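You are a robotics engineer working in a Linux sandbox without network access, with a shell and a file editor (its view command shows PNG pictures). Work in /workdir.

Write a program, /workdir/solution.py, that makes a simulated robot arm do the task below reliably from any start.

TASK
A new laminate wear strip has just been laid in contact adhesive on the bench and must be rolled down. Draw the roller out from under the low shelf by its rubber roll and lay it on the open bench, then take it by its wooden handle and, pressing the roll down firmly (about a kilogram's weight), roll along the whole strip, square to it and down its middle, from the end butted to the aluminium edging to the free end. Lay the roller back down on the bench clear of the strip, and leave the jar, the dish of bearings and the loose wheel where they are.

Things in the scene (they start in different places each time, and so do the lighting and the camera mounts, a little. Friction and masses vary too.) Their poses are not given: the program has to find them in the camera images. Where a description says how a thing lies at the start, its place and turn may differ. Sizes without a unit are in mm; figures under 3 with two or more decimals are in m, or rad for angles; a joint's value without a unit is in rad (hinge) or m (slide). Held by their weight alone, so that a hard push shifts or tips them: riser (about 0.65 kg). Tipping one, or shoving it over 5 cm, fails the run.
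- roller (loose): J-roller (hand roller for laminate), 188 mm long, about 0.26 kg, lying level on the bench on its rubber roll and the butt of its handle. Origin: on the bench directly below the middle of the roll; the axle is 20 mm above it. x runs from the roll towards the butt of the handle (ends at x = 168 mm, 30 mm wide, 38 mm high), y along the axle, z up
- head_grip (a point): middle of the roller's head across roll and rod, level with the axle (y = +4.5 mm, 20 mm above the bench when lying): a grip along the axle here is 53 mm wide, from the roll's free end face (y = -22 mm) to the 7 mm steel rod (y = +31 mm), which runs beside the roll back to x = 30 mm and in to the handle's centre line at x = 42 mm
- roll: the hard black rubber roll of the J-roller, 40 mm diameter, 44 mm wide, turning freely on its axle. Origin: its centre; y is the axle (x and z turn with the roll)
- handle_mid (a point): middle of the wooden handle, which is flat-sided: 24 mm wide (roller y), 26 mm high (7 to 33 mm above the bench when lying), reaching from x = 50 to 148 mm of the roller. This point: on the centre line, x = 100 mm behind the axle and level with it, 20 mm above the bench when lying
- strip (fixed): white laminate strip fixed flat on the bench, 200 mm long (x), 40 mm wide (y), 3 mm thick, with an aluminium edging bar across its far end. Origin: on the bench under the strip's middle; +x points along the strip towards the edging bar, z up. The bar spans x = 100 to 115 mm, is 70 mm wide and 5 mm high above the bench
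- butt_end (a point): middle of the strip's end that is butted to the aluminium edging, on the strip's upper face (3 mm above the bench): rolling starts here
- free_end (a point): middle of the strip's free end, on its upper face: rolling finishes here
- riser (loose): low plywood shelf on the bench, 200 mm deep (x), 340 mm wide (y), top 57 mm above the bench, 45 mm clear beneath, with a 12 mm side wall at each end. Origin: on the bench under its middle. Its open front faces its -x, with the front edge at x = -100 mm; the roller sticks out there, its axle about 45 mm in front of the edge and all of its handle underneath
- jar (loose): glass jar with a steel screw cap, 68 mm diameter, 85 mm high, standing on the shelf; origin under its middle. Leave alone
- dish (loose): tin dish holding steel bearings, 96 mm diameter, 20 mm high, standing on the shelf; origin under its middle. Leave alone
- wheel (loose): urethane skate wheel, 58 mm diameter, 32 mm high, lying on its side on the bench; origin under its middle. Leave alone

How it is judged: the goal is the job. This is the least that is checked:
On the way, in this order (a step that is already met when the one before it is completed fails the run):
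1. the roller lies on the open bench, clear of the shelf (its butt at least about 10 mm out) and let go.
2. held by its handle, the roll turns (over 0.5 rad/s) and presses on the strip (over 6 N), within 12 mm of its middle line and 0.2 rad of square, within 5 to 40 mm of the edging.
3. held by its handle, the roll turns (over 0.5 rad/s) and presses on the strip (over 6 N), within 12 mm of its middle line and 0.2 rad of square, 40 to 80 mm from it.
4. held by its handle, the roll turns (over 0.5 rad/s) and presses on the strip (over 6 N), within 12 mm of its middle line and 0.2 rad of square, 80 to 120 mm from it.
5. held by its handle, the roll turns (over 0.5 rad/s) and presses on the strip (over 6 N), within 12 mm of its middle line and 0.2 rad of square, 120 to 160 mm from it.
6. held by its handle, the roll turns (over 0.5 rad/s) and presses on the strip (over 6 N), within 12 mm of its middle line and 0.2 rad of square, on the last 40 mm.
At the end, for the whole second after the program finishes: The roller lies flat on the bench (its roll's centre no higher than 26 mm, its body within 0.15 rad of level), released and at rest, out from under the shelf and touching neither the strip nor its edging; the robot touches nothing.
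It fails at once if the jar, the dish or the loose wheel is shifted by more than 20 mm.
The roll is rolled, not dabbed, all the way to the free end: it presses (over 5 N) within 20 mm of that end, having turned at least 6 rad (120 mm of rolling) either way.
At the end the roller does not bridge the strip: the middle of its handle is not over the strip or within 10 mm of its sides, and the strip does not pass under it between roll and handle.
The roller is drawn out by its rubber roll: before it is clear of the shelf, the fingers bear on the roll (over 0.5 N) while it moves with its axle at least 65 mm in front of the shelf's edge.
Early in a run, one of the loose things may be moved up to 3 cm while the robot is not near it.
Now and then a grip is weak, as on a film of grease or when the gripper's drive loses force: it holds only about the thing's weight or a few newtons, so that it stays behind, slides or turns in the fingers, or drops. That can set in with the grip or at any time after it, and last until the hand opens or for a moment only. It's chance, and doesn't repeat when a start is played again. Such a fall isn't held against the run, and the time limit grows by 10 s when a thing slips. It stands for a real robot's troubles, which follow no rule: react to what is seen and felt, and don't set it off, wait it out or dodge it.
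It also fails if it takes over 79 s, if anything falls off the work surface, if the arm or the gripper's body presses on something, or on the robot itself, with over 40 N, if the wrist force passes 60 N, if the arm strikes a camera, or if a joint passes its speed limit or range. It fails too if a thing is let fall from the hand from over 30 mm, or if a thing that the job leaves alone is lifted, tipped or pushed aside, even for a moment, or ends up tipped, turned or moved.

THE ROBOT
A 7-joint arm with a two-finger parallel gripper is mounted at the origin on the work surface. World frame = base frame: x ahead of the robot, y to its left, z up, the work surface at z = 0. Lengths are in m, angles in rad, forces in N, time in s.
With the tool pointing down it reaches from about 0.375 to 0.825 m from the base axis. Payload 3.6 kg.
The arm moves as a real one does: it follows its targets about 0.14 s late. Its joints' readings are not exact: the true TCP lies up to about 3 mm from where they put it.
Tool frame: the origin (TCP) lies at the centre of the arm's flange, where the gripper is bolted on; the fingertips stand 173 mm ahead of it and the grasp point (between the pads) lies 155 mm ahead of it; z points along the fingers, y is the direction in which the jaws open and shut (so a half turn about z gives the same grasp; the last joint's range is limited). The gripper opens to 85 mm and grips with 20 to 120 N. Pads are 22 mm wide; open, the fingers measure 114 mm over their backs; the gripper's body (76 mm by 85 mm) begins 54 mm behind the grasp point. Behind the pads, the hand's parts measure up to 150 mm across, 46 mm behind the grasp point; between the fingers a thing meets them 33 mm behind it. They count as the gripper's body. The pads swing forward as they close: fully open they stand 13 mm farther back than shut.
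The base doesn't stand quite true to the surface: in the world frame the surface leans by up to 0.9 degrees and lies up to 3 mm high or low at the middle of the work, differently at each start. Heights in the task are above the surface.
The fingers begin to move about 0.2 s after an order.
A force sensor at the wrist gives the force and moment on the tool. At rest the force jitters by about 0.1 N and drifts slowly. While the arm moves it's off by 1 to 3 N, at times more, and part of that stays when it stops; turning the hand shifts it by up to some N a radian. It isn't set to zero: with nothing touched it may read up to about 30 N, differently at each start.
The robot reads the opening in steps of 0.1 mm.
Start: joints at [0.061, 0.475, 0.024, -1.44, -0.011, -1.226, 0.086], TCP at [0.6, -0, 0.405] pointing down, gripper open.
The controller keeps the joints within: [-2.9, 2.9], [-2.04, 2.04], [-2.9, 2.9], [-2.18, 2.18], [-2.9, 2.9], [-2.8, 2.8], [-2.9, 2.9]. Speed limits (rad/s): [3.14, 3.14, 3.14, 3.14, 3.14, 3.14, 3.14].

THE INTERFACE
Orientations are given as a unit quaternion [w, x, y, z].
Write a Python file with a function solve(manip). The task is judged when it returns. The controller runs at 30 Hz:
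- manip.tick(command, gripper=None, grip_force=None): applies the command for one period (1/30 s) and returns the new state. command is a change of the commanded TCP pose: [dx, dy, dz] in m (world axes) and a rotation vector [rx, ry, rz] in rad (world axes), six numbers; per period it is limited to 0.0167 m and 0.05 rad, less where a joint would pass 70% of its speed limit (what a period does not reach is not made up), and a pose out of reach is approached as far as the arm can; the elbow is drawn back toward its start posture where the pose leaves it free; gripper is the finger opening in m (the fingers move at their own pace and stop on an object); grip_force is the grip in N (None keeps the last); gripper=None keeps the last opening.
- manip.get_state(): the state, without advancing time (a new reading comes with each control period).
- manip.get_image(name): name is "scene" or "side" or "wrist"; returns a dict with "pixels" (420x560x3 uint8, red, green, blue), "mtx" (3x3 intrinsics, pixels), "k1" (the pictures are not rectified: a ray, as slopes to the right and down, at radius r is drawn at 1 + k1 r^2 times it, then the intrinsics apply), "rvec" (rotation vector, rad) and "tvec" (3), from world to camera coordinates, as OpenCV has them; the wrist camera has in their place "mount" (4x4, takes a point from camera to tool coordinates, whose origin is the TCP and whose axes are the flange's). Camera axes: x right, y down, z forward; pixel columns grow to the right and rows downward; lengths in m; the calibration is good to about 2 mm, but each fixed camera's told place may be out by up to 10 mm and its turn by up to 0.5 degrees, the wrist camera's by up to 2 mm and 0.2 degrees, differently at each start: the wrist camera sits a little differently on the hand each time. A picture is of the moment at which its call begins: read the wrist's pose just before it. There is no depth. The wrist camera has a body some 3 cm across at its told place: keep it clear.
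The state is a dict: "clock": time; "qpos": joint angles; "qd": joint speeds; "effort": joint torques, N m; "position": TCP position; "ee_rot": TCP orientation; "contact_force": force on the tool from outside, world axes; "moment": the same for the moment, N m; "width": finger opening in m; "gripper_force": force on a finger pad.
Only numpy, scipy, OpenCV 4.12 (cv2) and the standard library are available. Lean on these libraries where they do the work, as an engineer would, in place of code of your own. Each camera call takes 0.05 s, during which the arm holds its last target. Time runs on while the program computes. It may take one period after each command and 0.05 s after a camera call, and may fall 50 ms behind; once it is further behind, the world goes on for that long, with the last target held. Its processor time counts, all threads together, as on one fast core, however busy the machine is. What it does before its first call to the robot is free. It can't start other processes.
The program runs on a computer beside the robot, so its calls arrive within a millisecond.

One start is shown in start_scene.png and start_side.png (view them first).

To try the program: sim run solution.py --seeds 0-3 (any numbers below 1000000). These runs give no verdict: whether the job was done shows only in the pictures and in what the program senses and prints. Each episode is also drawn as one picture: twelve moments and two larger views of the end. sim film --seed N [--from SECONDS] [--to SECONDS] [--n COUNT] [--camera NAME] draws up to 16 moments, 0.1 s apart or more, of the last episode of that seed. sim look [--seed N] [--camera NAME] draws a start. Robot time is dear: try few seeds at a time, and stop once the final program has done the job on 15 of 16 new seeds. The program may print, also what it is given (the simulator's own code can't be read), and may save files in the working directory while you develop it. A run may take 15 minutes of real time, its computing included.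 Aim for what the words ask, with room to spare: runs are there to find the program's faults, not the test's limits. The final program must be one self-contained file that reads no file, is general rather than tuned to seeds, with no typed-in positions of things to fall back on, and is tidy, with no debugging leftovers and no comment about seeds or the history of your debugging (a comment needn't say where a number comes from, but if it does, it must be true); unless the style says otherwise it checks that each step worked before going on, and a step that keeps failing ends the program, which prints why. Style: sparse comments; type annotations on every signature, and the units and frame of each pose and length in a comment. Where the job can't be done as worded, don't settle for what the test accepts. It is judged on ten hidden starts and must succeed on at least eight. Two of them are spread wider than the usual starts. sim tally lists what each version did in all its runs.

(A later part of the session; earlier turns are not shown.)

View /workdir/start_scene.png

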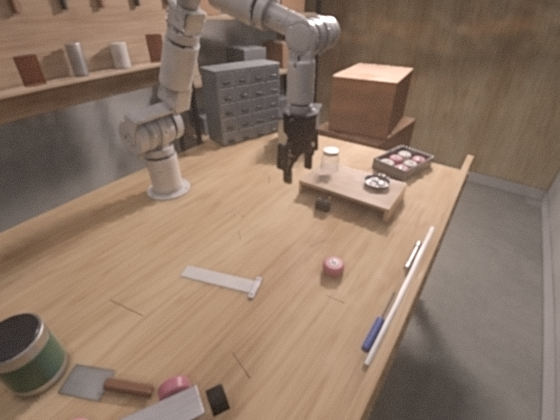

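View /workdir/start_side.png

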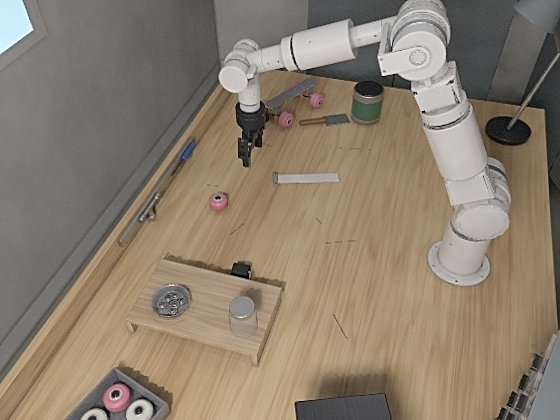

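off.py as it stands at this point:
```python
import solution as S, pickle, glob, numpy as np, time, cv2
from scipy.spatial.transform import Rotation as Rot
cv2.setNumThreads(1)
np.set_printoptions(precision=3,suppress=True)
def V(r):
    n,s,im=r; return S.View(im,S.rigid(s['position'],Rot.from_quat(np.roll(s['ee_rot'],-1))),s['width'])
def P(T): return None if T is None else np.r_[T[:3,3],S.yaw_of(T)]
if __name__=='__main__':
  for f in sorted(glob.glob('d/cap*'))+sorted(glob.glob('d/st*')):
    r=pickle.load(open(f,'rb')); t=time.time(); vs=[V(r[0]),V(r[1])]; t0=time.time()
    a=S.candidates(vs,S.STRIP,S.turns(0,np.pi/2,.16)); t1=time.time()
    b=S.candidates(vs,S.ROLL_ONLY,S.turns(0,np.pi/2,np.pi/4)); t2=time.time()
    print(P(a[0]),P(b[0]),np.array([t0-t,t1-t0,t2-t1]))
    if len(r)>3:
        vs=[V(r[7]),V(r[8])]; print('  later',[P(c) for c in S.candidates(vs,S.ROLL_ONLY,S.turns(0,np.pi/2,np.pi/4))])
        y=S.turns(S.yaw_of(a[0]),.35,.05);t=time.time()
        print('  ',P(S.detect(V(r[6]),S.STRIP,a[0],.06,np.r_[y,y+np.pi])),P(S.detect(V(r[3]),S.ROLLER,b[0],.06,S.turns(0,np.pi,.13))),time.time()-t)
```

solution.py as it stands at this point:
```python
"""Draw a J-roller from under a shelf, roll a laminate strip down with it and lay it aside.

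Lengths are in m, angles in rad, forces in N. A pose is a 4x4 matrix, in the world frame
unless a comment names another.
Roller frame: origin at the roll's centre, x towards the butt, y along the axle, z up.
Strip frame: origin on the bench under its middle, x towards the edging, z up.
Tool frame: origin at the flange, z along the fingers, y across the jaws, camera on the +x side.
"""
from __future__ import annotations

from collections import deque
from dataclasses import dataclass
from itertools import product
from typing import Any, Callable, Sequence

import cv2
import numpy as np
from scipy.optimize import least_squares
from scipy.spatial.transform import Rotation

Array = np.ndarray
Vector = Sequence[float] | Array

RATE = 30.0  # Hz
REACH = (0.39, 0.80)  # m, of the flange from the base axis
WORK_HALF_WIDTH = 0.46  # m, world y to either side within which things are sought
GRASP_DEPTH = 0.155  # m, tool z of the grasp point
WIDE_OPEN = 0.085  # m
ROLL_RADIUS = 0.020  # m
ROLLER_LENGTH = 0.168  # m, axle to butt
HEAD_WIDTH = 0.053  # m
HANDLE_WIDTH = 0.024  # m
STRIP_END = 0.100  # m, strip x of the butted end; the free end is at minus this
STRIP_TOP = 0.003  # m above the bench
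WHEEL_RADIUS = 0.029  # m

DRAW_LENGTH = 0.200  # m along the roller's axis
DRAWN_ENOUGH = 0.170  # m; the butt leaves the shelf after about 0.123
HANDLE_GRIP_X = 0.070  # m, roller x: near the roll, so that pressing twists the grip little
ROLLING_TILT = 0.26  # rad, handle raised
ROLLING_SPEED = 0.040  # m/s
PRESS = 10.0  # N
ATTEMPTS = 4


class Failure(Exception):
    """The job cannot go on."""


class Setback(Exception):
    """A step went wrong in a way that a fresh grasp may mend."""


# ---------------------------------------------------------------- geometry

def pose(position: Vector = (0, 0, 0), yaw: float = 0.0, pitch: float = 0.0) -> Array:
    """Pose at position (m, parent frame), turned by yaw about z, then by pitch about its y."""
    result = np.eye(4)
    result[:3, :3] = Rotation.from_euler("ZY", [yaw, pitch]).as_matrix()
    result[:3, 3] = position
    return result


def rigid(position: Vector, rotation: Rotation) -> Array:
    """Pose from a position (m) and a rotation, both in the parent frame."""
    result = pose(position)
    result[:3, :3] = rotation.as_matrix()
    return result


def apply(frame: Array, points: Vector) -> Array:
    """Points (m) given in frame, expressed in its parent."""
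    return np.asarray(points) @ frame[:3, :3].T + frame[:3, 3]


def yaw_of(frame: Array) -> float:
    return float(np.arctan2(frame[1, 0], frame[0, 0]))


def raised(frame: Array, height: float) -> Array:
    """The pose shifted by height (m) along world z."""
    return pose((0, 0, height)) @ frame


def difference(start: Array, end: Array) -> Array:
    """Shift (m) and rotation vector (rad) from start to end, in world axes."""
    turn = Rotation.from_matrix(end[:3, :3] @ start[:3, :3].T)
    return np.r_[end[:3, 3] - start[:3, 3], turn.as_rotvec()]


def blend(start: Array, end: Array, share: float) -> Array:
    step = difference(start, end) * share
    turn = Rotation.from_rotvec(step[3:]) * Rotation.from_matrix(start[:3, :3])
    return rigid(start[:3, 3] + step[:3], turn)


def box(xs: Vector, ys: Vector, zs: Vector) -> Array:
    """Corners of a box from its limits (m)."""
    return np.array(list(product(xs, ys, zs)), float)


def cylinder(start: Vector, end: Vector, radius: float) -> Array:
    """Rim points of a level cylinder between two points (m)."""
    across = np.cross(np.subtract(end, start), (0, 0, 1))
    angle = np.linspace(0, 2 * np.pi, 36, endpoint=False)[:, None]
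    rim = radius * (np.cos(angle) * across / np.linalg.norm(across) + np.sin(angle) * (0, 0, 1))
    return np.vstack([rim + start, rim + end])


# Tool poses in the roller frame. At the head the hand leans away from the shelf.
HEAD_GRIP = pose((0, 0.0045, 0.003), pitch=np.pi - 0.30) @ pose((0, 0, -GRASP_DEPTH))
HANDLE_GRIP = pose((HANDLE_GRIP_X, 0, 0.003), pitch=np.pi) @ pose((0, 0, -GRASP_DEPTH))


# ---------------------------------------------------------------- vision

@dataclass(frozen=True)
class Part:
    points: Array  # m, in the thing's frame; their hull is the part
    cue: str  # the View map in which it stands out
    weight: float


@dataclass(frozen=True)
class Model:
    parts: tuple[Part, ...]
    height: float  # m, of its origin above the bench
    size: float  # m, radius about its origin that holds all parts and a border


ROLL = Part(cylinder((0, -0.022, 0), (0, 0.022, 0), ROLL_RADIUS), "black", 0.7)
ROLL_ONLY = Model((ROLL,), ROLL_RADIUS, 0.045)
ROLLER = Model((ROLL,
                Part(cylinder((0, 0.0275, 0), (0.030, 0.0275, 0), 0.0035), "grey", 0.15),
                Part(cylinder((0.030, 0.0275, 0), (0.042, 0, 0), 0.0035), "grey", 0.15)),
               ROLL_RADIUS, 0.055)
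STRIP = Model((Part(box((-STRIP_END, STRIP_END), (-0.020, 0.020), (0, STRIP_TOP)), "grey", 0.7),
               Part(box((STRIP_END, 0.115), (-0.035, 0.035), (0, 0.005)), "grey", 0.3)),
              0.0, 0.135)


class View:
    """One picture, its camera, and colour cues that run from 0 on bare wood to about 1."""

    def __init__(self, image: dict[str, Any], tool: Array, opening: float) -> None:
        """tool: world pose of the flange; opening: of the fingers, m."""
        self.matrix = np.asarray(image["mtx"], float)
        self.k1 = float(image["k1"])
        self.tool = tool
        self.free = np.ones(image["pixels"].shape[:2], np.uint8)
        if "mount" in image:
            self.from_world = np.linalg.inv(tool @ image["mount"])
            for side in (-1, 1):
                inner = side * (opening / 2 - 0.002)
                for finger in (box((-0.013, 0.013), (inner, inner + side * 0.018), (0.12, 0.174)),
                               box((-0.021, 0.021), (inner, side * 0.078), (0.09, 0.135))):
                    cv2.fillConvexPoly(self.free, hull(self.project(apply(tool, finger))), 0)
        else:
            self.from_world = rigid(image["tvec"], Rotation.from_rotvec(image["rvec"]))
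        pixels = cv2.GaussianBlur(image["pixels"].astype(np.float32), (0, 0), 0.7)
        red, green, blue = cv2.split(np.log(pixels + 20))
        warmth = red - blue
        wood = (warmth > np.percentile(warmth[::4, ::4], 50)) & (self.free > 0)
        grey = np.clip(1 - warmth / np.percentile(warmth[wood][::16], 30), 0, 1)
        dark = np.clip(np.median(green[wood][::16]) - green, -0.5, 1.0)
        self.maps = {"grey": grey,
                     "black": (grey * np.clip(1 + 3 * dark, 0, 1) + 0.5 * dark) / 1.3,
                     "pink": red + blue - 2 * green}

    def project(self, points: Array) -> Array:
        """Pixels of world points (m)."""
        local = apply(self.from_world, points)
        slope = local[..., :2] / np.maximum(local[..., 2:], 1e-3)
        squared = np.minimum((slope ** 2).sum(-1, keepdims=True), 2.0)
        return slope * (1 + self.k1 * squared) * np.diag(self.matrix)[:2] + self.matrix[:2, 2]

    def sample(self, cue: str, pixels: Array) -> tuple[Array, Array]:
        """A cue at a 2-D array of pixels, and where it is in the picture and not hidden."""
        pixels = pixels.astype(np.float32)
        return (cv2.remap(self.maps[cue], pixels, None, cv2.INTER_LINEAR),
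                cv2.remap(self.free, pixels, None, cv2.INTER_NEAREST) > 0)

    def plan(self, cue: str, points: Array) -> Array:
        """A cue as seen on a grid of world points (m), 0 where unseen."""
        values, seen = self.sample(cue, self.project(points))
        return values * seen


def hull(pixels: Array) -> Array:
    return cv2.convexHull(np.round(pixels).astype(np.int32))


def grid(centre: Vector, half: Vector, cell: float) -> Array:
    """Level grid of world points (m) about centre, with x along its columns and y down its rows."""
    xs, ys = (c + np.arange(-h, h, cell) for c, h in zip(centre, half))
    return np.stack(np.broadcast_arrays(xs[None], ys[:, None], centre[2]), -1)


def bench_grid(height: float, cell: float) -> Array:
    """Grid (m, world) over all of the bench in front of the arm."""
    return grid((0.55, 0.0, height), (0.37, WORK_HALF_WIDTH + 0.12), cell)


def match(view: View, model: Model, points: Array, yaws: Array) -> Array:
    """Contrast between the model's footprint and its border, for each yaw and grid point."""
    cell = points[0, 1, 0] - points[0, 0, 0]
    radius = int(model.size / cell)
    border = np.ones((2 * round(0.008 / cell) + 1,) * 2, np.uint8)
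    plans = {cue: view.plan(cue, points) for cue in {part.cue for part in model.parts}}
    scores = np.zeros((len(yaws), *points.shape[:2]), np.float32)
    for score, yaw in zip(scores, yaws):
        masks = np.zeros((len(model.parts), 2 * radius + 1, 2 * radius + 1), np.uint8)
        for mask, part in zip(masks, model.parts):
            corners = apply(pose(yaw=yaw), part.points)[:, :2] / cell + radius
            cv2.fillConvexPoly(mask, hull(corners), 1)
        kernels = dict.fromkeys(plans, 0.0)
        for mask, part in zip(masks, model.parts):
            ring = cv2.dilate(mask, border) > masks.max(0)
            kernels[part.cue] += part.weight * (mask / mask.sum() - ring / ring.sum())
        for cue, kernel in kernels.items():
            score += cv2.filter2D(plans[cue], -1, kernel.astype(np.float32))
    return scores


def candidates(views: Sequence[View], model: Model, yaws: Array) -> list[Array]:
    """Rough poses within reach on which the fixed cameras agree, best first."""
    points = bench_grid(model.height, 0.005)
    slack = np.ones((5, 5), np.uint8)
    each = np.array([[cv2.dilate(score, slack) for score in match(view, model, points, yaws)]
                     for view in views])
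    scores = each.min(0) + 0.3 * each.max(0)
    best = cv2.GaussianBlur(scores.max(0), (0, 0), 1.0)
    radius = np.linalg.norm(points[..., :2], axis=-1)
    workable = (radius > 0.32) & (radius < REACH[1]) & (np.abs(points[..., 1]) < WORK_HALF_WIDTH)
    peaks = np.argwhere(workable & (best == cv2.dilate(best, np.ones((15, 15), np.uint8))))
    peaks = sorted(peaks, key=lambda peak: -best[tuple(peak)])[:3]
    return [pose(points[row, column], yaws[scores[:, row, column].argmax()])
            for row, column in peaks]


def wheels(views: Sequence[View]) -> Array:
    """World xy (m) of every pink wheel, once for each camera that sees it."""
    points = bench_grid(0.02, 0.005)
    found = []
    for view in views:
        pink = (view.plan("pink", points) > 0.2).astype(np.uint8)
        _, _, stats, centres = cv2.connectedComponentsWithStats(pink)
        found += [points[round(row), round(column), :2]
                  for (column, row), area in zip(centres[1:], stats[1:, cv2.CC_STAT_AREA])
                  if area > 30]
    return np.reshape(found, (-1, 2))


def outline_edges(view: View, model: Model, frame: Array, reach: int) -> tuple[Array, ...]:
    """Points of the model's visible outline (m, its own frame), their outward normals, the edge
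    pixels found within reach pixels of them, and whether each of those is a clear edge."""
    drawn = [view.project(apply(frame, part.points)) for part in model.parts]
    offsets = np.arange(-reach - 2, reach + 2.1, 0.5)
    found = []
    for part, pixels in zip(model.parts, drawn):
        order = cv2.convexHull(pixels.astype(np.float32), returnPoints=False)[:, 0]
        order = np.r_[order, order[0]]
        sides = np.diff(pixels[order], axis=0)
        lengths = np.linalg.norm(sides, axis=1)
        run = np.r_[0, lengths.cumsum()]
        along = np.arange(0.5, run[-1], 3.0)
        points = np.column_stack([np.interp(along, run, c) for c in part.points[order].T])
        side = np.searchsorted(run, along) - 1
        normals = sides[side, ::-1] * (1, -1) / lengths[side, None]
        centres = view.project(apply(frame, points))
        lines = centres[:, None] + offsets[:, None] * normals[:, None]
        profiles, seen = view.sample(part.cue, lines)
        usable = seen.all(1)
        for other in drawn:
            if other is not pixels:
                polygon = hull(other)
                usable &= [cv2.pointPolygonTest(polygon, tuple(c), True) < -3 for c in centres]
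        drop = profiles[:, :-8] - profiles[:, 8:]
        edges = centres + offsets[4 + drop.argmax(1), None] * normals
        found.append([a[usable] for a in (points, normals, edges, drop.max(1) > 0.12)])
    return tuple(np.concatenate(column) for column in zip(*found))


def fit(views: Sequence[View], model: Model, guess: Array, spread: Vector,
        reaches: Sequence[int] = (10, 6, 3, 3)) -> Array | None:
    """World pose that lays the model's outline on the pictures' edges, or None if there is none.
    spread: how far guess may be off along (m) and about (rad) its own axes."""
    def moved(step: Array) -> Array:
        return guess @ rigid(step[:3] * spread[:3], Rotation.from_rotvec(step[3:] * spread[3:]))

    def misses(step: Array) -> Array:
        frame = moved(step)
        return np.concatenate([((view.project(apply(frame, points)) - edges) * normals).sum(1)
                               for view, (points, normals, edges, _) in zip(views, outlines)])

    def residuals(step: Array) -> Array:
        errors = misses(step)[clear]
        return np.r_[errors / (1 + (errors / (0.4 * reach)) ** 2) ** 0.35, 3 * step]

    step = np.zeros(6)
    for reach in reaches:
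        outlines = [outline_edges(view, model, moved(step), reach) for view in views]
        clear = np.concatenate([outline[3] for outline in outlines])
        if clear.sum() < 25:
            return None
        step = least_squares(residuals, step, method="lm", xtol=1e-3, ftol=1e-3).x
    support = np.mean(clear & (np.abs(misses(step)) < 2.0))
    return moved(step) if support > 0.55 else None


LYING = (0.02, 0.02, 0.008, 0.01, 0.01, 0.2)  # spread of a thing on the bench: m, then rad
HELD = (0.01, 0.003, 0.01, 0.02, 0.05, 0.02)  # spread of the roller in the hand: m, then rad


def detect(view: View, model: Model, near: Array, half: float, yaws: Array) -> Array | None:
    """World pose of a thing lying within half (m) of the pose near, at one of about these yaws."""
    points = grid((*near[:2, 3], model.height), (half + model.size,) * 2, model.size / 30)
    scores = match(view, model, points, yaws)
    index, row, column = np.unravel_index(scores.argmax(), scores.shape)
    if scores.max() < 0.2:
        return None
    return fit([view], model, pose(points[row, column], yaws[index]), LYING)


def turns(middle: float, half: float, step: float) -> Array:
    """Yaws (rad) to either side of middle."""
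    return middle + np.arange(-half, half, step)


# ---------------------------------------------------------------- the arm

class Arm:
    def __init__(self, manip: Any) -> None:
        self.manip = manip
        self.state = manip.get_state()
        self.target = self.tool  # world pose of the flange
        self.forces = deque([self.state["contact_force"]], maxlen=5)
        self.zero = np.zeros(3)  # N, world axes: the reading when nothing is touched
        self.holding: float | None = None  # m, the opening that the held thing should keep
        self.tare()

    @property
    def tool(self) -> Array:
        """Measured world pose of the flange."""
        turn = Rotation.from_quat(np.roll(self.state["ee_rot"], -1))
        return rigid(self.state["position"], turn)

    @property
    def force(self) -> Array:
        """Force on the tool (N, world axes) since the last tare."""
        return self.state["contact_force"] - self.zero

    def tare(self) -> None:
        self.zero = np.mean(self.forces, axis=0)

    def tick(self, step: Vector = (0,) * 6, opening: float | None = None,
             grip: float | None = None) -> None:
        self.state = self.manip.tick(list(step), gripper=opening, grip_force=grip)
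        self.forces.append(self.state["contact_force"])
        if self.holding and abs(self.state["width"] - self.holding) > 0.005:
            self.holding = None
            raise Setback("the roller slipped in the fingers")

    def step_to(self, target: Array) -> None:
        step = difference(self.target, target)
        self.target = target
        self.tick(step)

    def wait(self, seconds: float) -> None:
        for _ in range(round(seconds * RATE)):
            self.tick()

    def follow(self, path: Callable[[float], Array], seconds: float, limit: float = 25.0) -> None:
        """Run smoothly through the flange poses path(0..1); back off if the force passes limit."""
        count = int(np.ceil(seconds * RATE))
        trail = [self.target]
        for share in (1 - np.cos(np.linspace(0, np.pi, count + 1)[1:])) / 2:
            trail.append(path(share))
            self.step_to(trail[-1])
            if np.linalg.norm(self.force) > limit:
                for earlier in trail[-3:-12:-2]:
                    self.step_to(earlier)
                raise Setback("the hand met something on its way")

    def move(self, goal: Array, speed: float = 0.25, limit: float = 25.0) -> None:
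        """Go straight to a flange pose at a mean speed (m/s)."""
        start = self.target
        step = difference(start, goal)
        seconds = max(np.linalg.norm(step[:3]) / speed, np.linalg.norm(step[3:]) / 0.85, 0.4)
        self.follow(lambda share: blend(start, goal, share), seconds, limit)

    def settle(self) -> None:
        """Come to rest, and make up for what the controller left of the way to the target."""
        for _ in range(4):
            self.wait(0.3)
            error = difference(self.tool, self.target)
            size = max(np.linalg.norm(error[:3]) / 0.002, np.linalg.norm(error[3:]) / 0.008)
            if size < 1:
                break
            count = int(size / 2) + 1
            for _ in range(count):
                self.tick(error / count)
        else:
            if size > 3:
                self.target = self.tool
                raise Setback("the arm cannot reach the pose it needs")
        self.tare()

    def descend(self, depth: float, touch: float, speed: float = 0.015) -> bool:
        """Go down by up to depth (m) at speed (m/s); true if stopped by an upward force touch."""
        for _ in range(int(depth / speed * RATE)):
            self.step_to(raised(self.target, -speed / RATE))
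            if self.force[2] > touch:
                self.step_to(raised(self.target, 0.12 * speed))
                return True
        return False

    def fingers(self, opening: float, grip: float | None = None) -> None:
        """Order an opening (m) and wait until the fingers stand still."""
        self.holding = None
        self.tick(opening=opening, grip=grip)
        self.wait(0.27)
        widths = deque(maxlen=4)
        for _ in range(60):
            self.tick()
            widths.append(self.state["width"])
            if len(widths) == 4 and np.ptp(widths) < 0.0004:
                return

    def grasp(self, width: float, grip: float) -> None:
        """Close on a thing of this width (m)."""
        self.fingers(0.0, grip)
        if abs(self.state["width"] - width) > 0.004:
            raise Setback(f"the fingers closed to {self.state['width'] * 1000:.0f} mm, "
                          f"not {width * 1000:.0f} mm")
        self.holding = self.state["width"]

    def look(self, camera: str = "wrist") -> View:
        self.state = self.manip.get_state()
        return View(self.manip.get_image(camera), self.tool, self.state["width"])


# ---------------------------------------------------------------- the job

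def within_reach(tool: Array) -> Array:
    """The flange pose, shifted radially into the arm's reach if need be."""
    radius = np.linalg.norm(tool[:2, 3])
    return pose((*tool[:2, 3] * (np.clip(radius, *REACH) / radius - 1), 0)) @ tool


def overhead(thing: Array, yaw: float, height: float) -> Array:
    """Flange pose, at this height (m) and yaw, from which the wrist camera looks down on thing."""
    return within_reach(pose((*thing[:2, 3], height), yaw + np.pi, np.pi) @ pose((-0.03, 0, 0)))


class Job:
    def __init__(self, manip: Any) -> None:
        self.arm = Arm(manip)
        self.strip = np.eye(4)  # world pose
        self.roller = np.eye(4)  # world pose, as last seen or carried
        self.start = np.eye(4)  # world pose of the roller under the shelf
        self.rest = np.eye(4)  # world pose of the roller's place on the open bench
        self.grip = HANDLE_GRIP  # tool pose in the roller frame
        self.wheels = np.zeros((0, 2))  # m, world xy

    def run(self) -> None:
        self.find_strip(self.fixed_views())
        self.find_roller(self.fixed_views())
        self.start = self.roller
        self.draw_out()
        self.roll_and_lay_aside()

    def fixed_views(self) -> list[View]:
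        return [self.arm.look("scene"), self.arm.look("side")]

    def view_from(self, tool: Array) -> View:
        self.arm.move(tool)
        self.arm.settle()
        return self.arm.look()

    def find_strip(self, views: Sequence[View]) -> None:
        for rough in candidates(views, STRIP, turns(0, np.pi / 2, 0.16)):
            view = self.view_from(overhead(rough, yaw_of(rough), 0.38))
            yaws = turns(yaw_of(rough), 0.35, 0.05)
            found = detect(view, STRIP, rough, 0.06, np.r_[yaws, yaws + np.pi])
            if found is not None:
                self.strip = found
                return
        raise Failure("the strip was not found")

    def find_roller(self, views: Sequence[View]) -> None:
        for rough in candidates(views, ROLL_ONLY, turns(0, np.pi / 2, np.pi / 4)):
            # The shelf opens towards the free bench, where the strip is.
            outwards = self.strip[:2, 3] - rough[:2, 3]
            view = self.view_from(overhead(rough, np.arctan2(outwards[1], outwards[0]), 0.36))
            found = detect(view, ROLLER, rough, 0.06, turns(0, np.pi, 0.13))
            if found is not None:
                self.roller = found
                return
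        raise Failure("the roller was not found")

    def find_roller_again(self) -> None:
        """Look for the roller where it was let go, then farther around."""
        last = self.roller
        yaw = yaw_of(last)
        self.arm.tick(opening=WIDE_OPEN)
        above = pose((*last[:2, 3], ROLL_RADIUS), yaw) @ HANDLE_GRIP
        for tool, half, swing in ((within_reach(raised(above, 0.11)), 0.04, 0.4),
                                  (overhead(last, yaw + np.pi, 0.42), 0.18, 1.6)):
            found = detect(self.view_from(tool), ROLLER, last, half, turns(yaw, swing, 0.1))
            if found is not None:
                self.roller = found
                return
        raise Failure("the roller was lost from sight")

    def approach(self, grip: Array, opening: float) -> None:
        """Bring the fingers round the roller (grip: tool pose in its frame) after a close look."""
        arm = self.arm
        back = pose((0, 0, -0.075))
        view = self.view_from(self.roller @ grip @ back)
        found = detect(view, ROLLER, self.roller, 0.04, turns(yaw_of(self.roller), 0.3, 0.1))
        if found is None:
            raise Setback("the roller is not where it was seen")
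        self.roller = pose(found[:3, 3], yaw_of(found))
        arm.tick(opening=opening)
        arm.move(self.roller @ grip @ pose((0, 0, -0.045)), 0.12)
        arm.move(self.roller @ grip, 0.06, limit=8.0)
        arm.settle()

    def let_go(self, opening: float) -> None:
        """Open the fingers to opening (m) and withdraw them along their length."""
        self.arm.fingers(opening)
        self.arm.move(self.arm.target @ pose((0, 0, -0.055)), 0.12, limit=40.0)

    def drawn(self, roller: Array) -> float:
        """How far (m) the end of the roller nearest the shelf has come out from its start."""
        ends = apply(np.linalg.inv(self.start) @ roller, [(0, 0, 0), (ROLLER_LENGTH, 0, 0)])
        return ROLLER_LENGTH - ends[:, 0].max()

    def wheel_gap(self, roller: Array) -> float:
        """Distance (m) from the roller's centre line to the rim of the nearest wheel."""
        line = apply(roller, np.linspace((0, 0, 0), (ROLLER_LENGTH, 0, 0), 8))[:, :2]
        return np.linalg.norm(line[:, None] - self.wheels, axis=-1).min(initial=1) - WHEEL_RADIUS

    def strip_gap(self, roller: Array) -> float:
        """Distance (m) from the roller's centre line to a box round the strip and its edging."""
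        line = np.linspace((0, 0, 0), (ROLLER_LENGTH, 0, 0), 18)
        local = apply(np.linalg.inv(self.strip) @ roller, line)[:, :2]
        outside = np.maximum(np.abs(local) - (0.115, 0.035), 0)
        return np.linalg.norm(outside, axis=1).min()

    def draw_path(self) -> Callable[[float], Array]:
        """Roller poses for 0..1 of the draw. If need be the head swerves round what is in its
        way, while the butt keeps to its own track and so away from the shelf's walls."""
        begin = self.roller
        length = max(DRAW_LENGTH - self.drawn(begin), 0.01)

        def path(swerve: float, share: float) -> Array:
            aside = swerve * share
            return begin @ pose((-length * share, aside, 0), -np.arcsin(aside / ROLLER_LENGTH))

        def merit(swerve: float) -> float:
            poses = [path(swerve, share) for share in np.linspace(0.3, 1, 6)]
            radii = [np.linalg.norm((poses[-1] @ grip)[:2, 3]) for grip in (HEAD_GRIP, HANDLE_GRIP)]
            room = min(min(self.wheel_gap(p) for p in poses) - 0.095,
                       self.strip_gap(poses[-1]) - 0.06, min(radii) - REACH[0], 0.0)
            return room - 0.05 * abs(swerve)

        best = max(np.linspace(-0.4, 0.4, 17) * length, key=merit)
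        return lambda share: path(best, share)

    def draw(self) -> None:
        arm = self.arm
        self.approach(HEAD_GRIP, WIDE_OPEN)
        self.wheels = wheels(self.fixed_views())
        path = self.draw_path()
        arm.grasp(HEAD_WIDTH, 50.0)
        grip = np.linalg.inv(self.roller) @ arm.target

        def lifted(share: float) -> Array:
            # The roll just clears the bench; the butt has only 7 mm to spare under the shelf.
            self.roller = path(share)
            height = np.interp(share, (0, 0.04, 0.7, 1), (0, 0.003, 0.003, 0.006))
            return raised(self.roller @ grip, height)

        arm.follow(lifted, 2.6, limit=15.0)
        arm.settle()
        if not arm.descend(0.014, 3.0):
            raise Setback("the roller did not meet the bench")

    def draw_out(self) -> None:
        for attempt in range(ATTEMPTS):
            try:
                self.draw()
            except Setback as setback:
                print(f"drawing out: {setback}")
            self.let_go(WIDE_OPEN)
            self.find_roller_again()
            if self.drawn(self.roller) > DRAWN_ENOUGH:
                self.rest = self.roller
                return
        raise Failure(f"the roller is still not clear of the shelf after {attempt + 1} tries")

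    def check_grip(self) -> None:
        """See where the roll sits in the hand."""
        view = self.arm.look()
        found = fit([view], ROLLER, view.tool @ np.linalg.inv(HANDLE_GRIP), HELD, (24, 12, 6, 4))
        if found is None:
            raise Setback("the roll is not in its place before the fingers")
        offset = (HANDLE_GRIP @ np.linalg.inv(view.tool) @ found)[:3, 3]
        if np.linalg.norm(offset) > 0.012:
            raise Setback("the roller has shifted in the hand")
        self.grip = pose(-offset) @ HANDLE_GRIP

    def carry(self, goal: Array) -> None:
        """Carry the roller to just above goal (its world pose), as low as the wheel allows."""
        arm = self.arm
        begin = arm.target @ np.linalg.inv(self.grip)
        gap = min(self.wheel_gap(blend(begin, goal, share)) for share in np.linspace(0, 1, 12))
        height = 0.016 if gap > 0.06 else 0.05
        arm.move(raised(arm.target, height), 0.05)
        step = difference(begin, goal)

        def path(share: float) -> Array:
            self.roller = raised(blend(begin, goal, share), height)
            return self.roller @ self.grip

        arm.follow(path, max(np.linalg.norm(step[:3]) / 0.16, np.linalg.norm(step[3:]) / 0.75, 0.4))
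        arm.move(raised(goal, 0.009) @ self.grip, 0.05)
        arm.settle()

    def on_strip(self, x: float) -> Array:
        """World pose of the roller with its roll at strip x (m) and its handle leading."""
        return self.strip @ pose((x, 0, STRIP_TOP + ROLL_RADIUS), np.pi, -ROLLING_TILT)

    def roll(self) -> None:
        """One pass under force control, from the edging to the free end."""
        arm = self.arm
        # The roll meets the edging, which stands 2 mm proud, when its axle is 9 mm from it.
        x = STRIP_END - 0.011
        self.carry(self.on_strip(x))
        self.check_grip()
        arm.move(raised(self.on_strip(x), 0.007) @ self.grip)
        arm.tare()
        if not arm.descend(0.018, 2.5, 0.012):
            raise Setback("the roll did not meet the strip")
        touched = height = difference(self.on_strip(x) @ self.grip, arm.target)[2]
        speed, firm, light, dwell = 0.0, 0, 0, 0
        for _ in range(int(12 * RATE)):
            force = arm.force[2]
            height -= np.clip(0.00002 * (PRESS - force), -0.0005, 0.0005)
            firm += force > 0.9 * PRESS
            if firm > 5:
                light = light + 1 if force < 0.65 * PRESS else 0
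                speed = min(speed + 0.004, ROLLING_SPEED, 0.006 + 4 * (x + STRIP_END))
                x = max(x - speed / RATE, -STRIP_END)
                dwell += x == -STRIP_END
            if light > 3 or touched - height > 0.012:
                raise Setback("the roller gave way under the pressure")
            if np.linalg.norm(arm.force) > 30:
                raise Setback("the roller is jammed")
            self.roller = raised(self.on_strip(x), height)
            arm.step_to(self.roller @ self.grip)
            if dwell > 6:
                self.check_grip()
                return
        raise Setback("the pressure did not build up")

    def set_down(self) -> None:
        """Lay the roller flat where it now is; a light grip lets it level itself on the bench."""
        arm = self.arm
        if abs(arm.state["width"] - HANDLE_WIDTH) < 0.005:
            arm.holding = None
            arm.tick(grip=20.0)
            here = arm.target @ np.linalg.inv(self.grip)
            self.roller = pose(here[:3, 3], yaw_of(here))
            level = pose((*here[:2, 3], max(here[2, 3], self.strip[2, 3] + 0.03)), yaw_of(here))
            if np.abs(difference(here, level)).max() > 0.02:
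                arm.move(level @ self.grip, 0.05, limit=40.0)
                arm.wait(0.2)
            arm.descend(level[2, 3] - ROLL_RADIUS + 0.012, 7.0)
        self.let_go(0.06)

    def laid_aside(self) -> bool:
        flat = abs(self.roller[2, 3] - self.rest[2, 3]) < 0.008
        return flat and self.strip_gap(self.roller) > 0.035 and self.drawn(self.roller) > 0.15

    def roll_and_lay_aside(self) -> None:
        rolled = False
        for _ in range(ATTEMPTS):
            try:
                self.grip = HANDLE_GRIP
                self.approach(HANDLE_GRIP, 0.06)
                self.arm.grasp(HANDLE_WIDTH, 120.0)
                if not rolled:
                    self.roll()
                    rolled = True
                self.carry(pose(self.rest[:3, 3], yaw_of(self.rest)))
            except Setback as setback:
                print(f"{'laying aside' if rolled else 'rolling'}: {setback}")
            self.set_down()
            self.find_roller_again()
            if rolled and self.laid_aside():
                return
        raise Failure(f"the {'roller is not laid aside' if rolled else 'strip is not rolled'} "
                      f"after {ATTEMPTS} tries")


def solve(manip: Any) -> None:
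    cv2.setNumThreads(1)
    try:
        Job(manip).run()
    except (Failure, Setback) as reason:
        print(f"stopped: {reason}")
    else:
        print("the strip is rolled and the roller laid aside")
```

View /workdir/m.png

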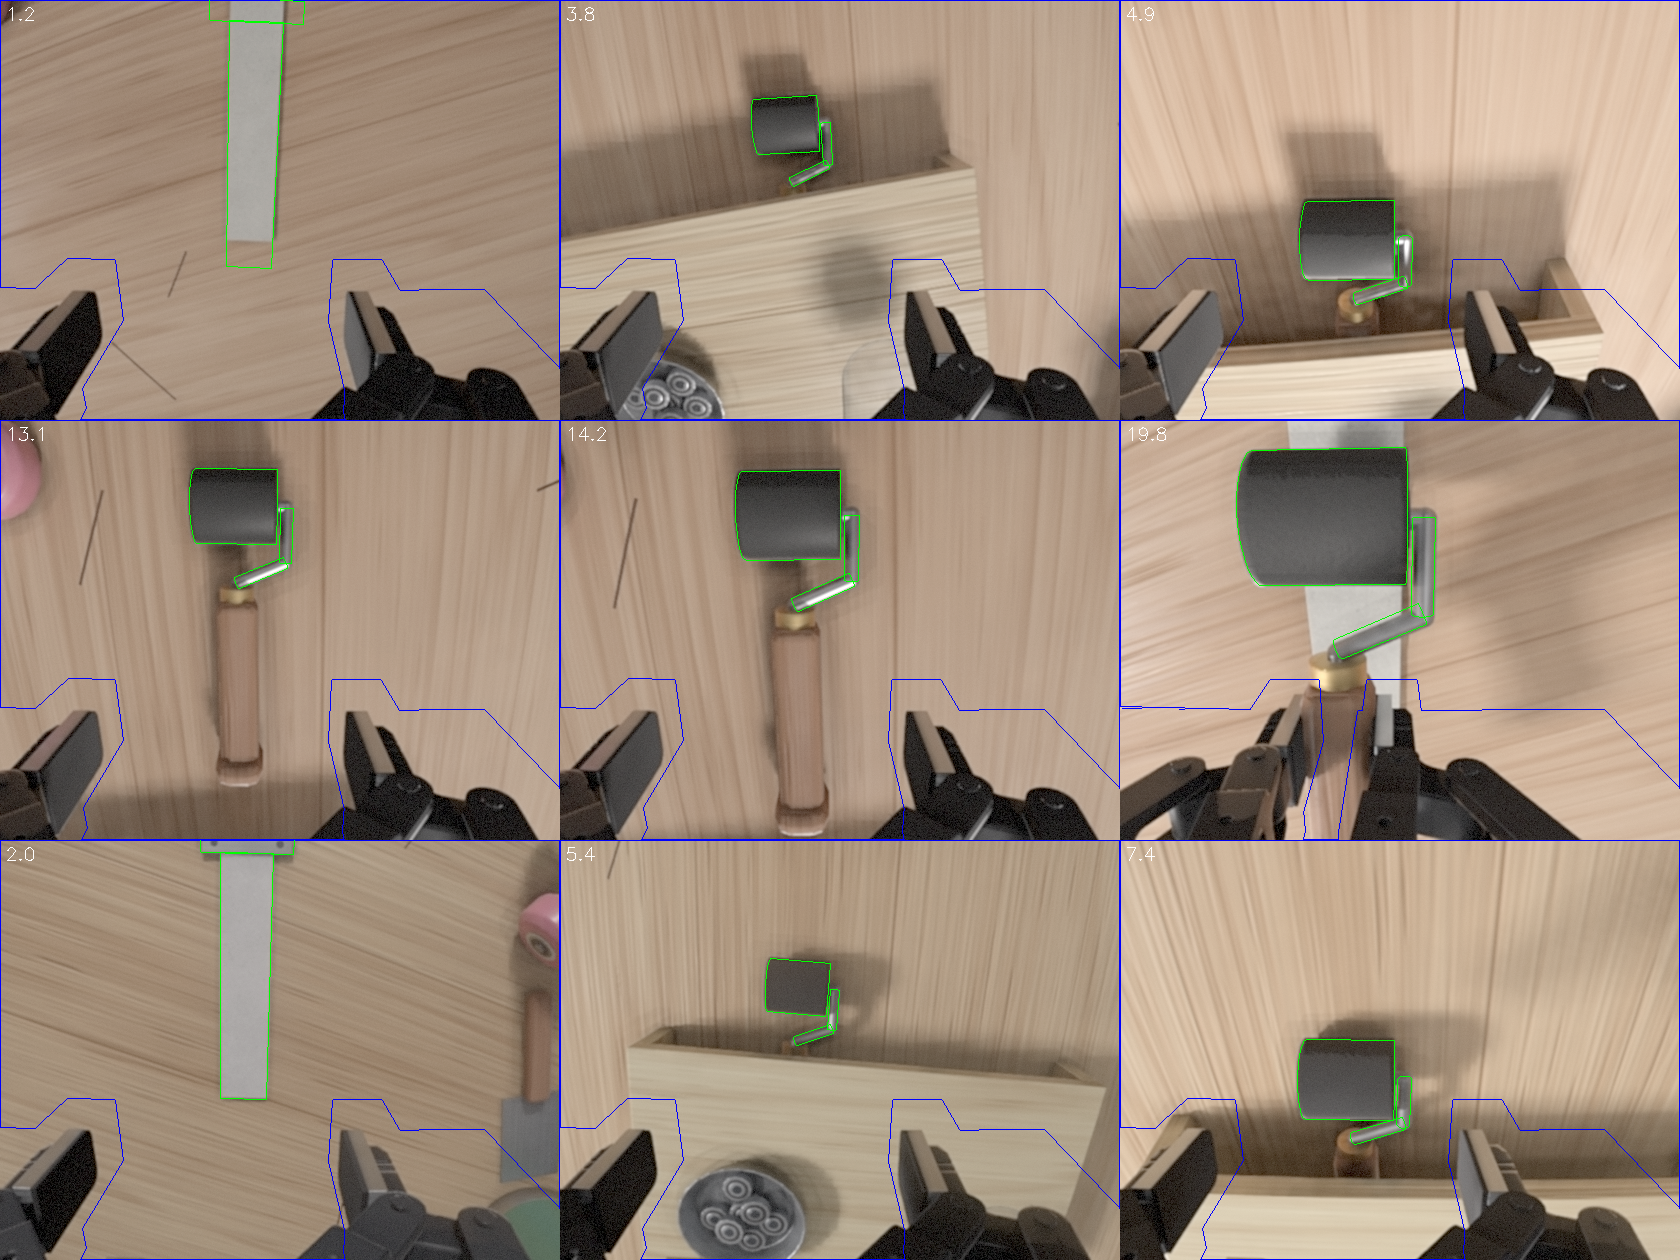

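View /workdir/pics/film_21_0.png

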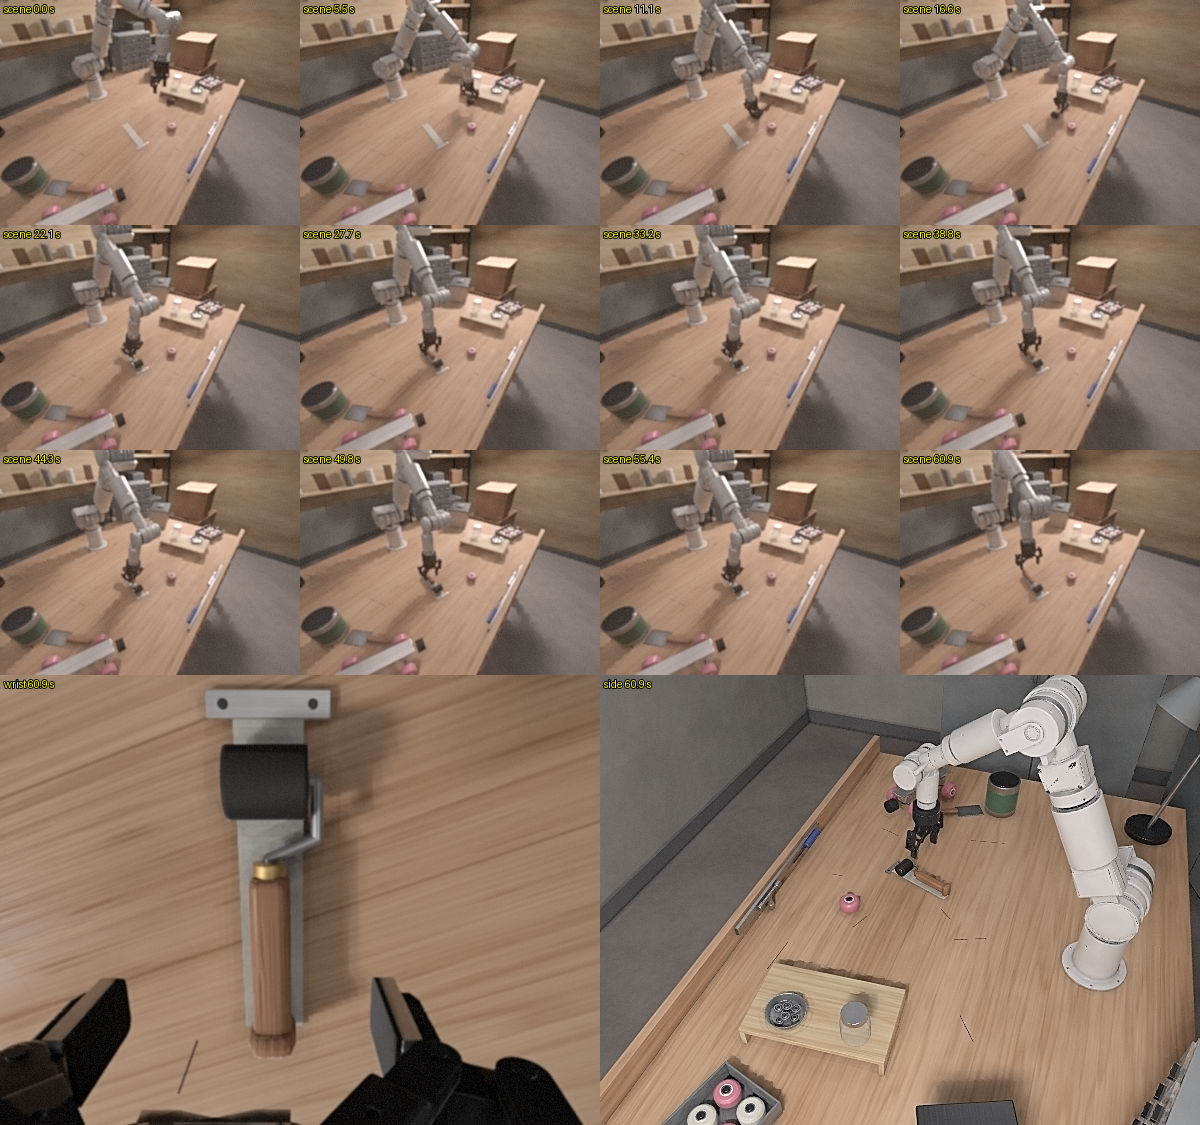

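```bash
cd /workdir; cat > t1.py <<'E'
from off import *
import dataclasses as D
data=[pickle.load(open(f,'rb')) for f in sorted(glob.glob('d/cap*'))+sorted(glob.glob('d/st*'))]
vs=[[V(r[0]),V(r[1])] for r in data]
truth=[S.candidates(v,S.ROLL_ONLY,S.turns(0,np.pi/2,np.pi/4))[0][:2,3] for v in vs]
def ev(name,f,model,k=0.3):
    out=[]
    for r,v,t in zip(data,vs,truth):
        for rr,w in zip(r,v):
            L=np.log(cv2.GaussianBlur(rr[2]['pixels'].astype('f4'),(0,0),.7)+20); wa=L[...,0]-L[...,2]; wood=wa>np.median(wa)
            dark=np.clip(np.median(L[...,1][wood])-L[...,1],-.5,1)
            w.maps['x']=f(w.maps['grey'],dark,w.maps['black']).astype('f4')
        pts=S.bench_grid(.02,.005); yaws=S.turns(0,np.pi/2,np.pi/4)
        e=np.array([[cv2.dilate(s,np.ones((5,5),'u1')) for s in S.match(w,model,pts,yaws)] for w in v])
        b=cv2.GaussianBlur((e.min(0)+k*e.max(0)).max(0),(0,0),1)
        rad=np.linalg.norm(pts[...,:2],axis=-1); ok=(rad>.32)&(rad<.8)&(abs(pts[...,1])<.46)
        d=np.linalg.norm(pts[...,:2]-t,axis=-1)
        st=S.candidates(v,S.STRIP,S.turns(0,np.pi/2,.16))[0][:2,3]
        ok&=np.linalg.norm(pts[...,:2]-st,axis=-1)>.16
        out.append(b[d<.025].max()/b[ok&(d>.06)&(b==cv2.dilate(b,np.ones((15,15),'u1')))].max())
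    print(name,np.sort(out).round(1))
M=S.Model((D.replace(S.ROLL,cue='x'),),.02,.045)
for k in (0,.3):
  ev('black',lambda g,d,b:b,M,k)
  ev('grey',lambda g,d,b:g,M,k)
  ev('dark',lambda g,d,b:d,M,k)
  ev('g+d',lambda g,d,b:g+.5*d,M,k)
  ev('g*d',lambda g,d,b:g*np.clip(d*3,0,1),M,k)
  ev('g*d2',lambda g,d,b:np.minimum(g*2,1)*np.clip(d*3,0,1),M,k)
E
python3 t1.py
```

```text
black [1.1 1.2 1.3 1.4 1.4 1.5 1.5 1.5 1.7 1.7 1.7 1.8 2.  2.2 2.2 2.3 2.3 2.4
 3.6]
grey [0.3 0.7 0.8 0.8 0.8 0.8 1.  1.1 1.1 1.1 1.2 1.4 1.4 1.6 1.6 1.7 1.7 1.8
 1.8]
dark [0.7 1.1 1.2 1.2 1.3 1.3 1.3 1.4 1.4 1.5 1.5 1.5 1.7 1.7 1.8 1.9 2.  2.
 2.4]
g+d [0.7 0.8 0.9 0.9 0.9 1.  1.1 1.1 1.3 1.5 1.5 1.7 1.8 1.8 2.  2.1 2.2 2.3
 2.4]
g*d [ 2.3  2.4  2.8  4.7  6.1  9.   9.7 10.  10.2 12.8 13.5 15.4 15.5 28.3
 32.7 36.4 37.3 54.9 89.6]
g*d2 [ 2.4  2.4  4.   4.2  4.7  7.3  7.4  7.5  9.1  9.7 12.2 13.2 13.4 20.2
 31.  33.7 35.7 47.4 84.9]
black [1.2 1.2 1.5 1.5 1.6 1.6 1.6 1.7 1.8 1.9 2.  2.  2.2 2.3 2.4 2.4 2.4 2.7
 3.6]
grey [0.4 0.8 0.8 0.8 1.  1.  1.  1.1 1.1 1.2 1.3 1.4 1.6 1.6 1.6 1.6 1.8 1.8
 1.8]
dark [1.  1.2 1.3 1.3 1.3 1.4 1.4 1.5 1.5 1.6 1.6 1.6 1.7 1.7 1.8 1.8 1.8 2.1
 2.4]
g+d [0.7 1.1 1.2 1.3 1.3 1.3 1.5 1.6 1.6 1.7 1.7 1.8 1.9 2.  2.1 2.2 2.2 2.3
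 2.4]
g*d [1.6 2.  2.4 2.4 2.5 2.5 2.7 2.7 3.1 3.2 3.6 4.  4.1 4.2 4.2 4.3 4.4 5.4
 5.6]
g*d2 [2.3 2.4 3.3 3.6 3.7 3.8 3.9 3.9 4.  4.4 4.6 5.  5.1 5.2 5.7 5.8 5.9 6.2
 6.3]
```

```bash
cd /workdir; python3 - <<'E'
s=open('solution.py').read()
def R(a,b):
    global s
    assert s.count(a)==1,(a,s.count(a)); s=s.replace(a,b)
R('''ROLL = Part(cylinder((0, -0.022, 0), (0, 0.022, 0), ROLL_RADIUS), "black", 0.7)
ROLL_ONLY = Model((ROLL,), ROLL_RADIUS, 0.045)
ROLLER = Model((ROLL,
''','''ROLL = cylinder((0, -0.022, 0), (0, 0.022, 0), ROLL_RADIUS)
DISTANT_ROLL = Model((Part(ROLL, "dark grey", 1.0),), ROLL_RADIUS, 0.045)
ROLLER = Model((Part(ROLL, "rubber", 0.7),
''')
R("candidates(views, ROLL_ONLY,","candidates(views, DISTANT_ROLL,")
R('''                     "black": (grey''','''                     "dark grey": np.minimum(2 * grey, 1) * np.clip(3 * dark, 0, 1),
                     "rubber": (grey''')
R("0.3 * each.max(0)","0.15 * each.max(0)")
R('''    support = np.mean(clear & (np.abs(misses(step)) < 2.0))
    return moved(step) if support > 0.55 else None
''','''    # The outline must be borne out all round: at its top, bottom, left and right.
    agrees = clear & (np.abs(misses(step)) < 2.5)
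    normals = np.concatenate([outline[1] for outline in outlines])
    sides = (normals @ [(1, -1, 0, 0), (0, 0, 1, -1)]).argmax(1)
    support = np.bincount(sides, agrees, 4) / np.maximum(np.bincount(sides, minlength=4), 4)
    return moved(step) if agrees.mean() > 0.55 and support.min() > 0.25 else None
''')
R("pose((-0.03, 0, 0))","pose((0.015, 0, 0))")
R("HANDLE_GRIP_X = 0.070","HANDLE_GRIP_X = 0.068")
R('''        self.holding = self.state["width"]
''','''        self.holding = self.state["width"]
        # The pads swing forward as they squeeze and press the thing on the bench: ease that off.
        self.move(raised(self.target, 0.003), limit=45.0)
''')
R('''        arm.grasp(HEAD_WIDTH, 50.0)
        grip = np.linalg.inv(self.roller) @ arm.target
''','''        arm.grasp(HEAD_WIDTH, 50.0)
        grip = np.linalg.inv(self.roller) @ arm.target
''')
R("np.interp(share, (0, 0.04, 0.7, 1), (0, 0.003, 0.003, 0.006))","np.interp(share, (0, 0.1, 0.7, 1), (0, 0.0015, 0.0015, 0.004))")
R("arm.follow(lifted, 2.6, limit=15.0)","arm.follow(lifted, 2.6, limit=20.0)")
R("HEAD_WIDTH = 0.053","HEAD_WIDTH = 0.053")
R("if abs(self.state[\"width\"] - width) > 0.004","if abs(self.state[\"width\"] - width) > 0.005")
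R('''        arm.move(raised(self.on_strip(x), 0.007) @ self.grip)
        arm.tare()
        if not arm.descend(0.018, 2.5, 0.012):''','''        arm.move(raised(self.on_strip(x), 0.005) @ self.grip)
        arm.tare()
        if not arm.descend(0.026, 2.0, 0.010):''')
R("self.step_to(raised(self.target, 0.12 * speed))","self.step_to(raised(self.target, 0.15 * speed))")
open('solution.py','w').write(s)
E
sed -i 's/ROLL_ONLY/DISTANT_ROLL/g' off.py
cat solution.py wrap.py > dev.py; sim run dev.py --seeds 0-1
```

```text
seed 0: ran (35.01 s, 0.17 s of it while the program computed)
  peaks (forces smoothed over 0.04 s; joint_speed as a share of its limit): {'wrist_N': 15.51, 'joint_speed': 0.59}
  printed:
      0.1-  1.3 find_strip [ 0.5261 -0.1578  0.0038 -0.3329] 0.0855
      1.4-  3.8 find_roller [0.5524 0.2488 0.0202 1.542 ] 0.0855
      3.8- 11.0 draw [0.5471 0.0489 0.022  1.5468] 0.0512
     12.1- 13.4 find_roller_again [0.5493 0.046  0.0179 1.5359] 0.0851
     16.7- 20.6 carry [ 0.6101 -0.1869  0.043   2.8088] 0.0223
     20.6- 20.6 check_grip [ 1.5773 -0.5733 -0.2207] 0.0223
     28.4- 28.4 check_grip [ 1.5609 -0.36   -0.5991] 0.0223
     16.7- 28.4 roll [ 0.4315 -0.1251  0.0236  2.8088] 0.0223
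     28.4- 31.3 carry [0.5493 0.046  0.0339 1.5359] 0.0223
     31.3- 32.9 set_down [0.5493 0.046  0.0269 1.5359] 0.0599
     32.9- 33.7 find_roller_again [0.5488 0.0472 0.0193 1.5501] 0.0851
    the strip is rolled and the roller laid aside
    /workdir/d/run_1799214673941287030.pkl
seed 1: ran (34.58 s, 0.3 s of it while the program computed)
  peaks (forces smoothed over 0.04 s; joint_speed as a share of its limit): {'wrist_N': 15.37, 'joint_speed': 0.58}
  printed:
      0.1-  2.0 find_strip [ 0.5232 -0.2678  0.0034  0.3197] 0.0855
      2.1-  5.4 find_roller [0.5049 0.1636 0.0111 1.5438] 0.0855
      5.4- 13.2 draw [ 0.4989 -0.0363  0.0171  1.539 ] 0.0512
     14.3- 15.2 find_roller_again [ 0.5022 -0.0371  0.0151  1.5573] 0.0851
     18.5- 23.3 carry [ 0.6076 -0.2399  0.0426 -2.8217] 0.0223
     18.5- 23.3 roll [ 0.6076 -0.2399  0.0426 -2.8217] 0.0223
    rolling: the arm cannot reach the pose it needs
     23.3- 26.6 set_down [ 0.6041 -0.2484  0.0357 -2.8351] 0.0599
     26.6- 28.6 find_roller_again [ 0.6083 -0.2333  0.0176 -2.8289] 0.0851
    rolling: the roller is not where it was seen
     29.3- 30.3 set_down [ 0.6083 -0.2333  0.0176 -2.8289] 0.0599
     30.3- 33.3 find_roller_again [ 0.6083 -0.2333  0.0176 -2.8289] 0.0851
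    stopped: the roller was lost from sight
    /workdir/d/run_1799214674537155376.pkl
seed 0 drawn, picture: /workdir/pics/film_23_0.png
seed 1 drawn, picture: /workdir/pics/film_23_1.png
2 run
```

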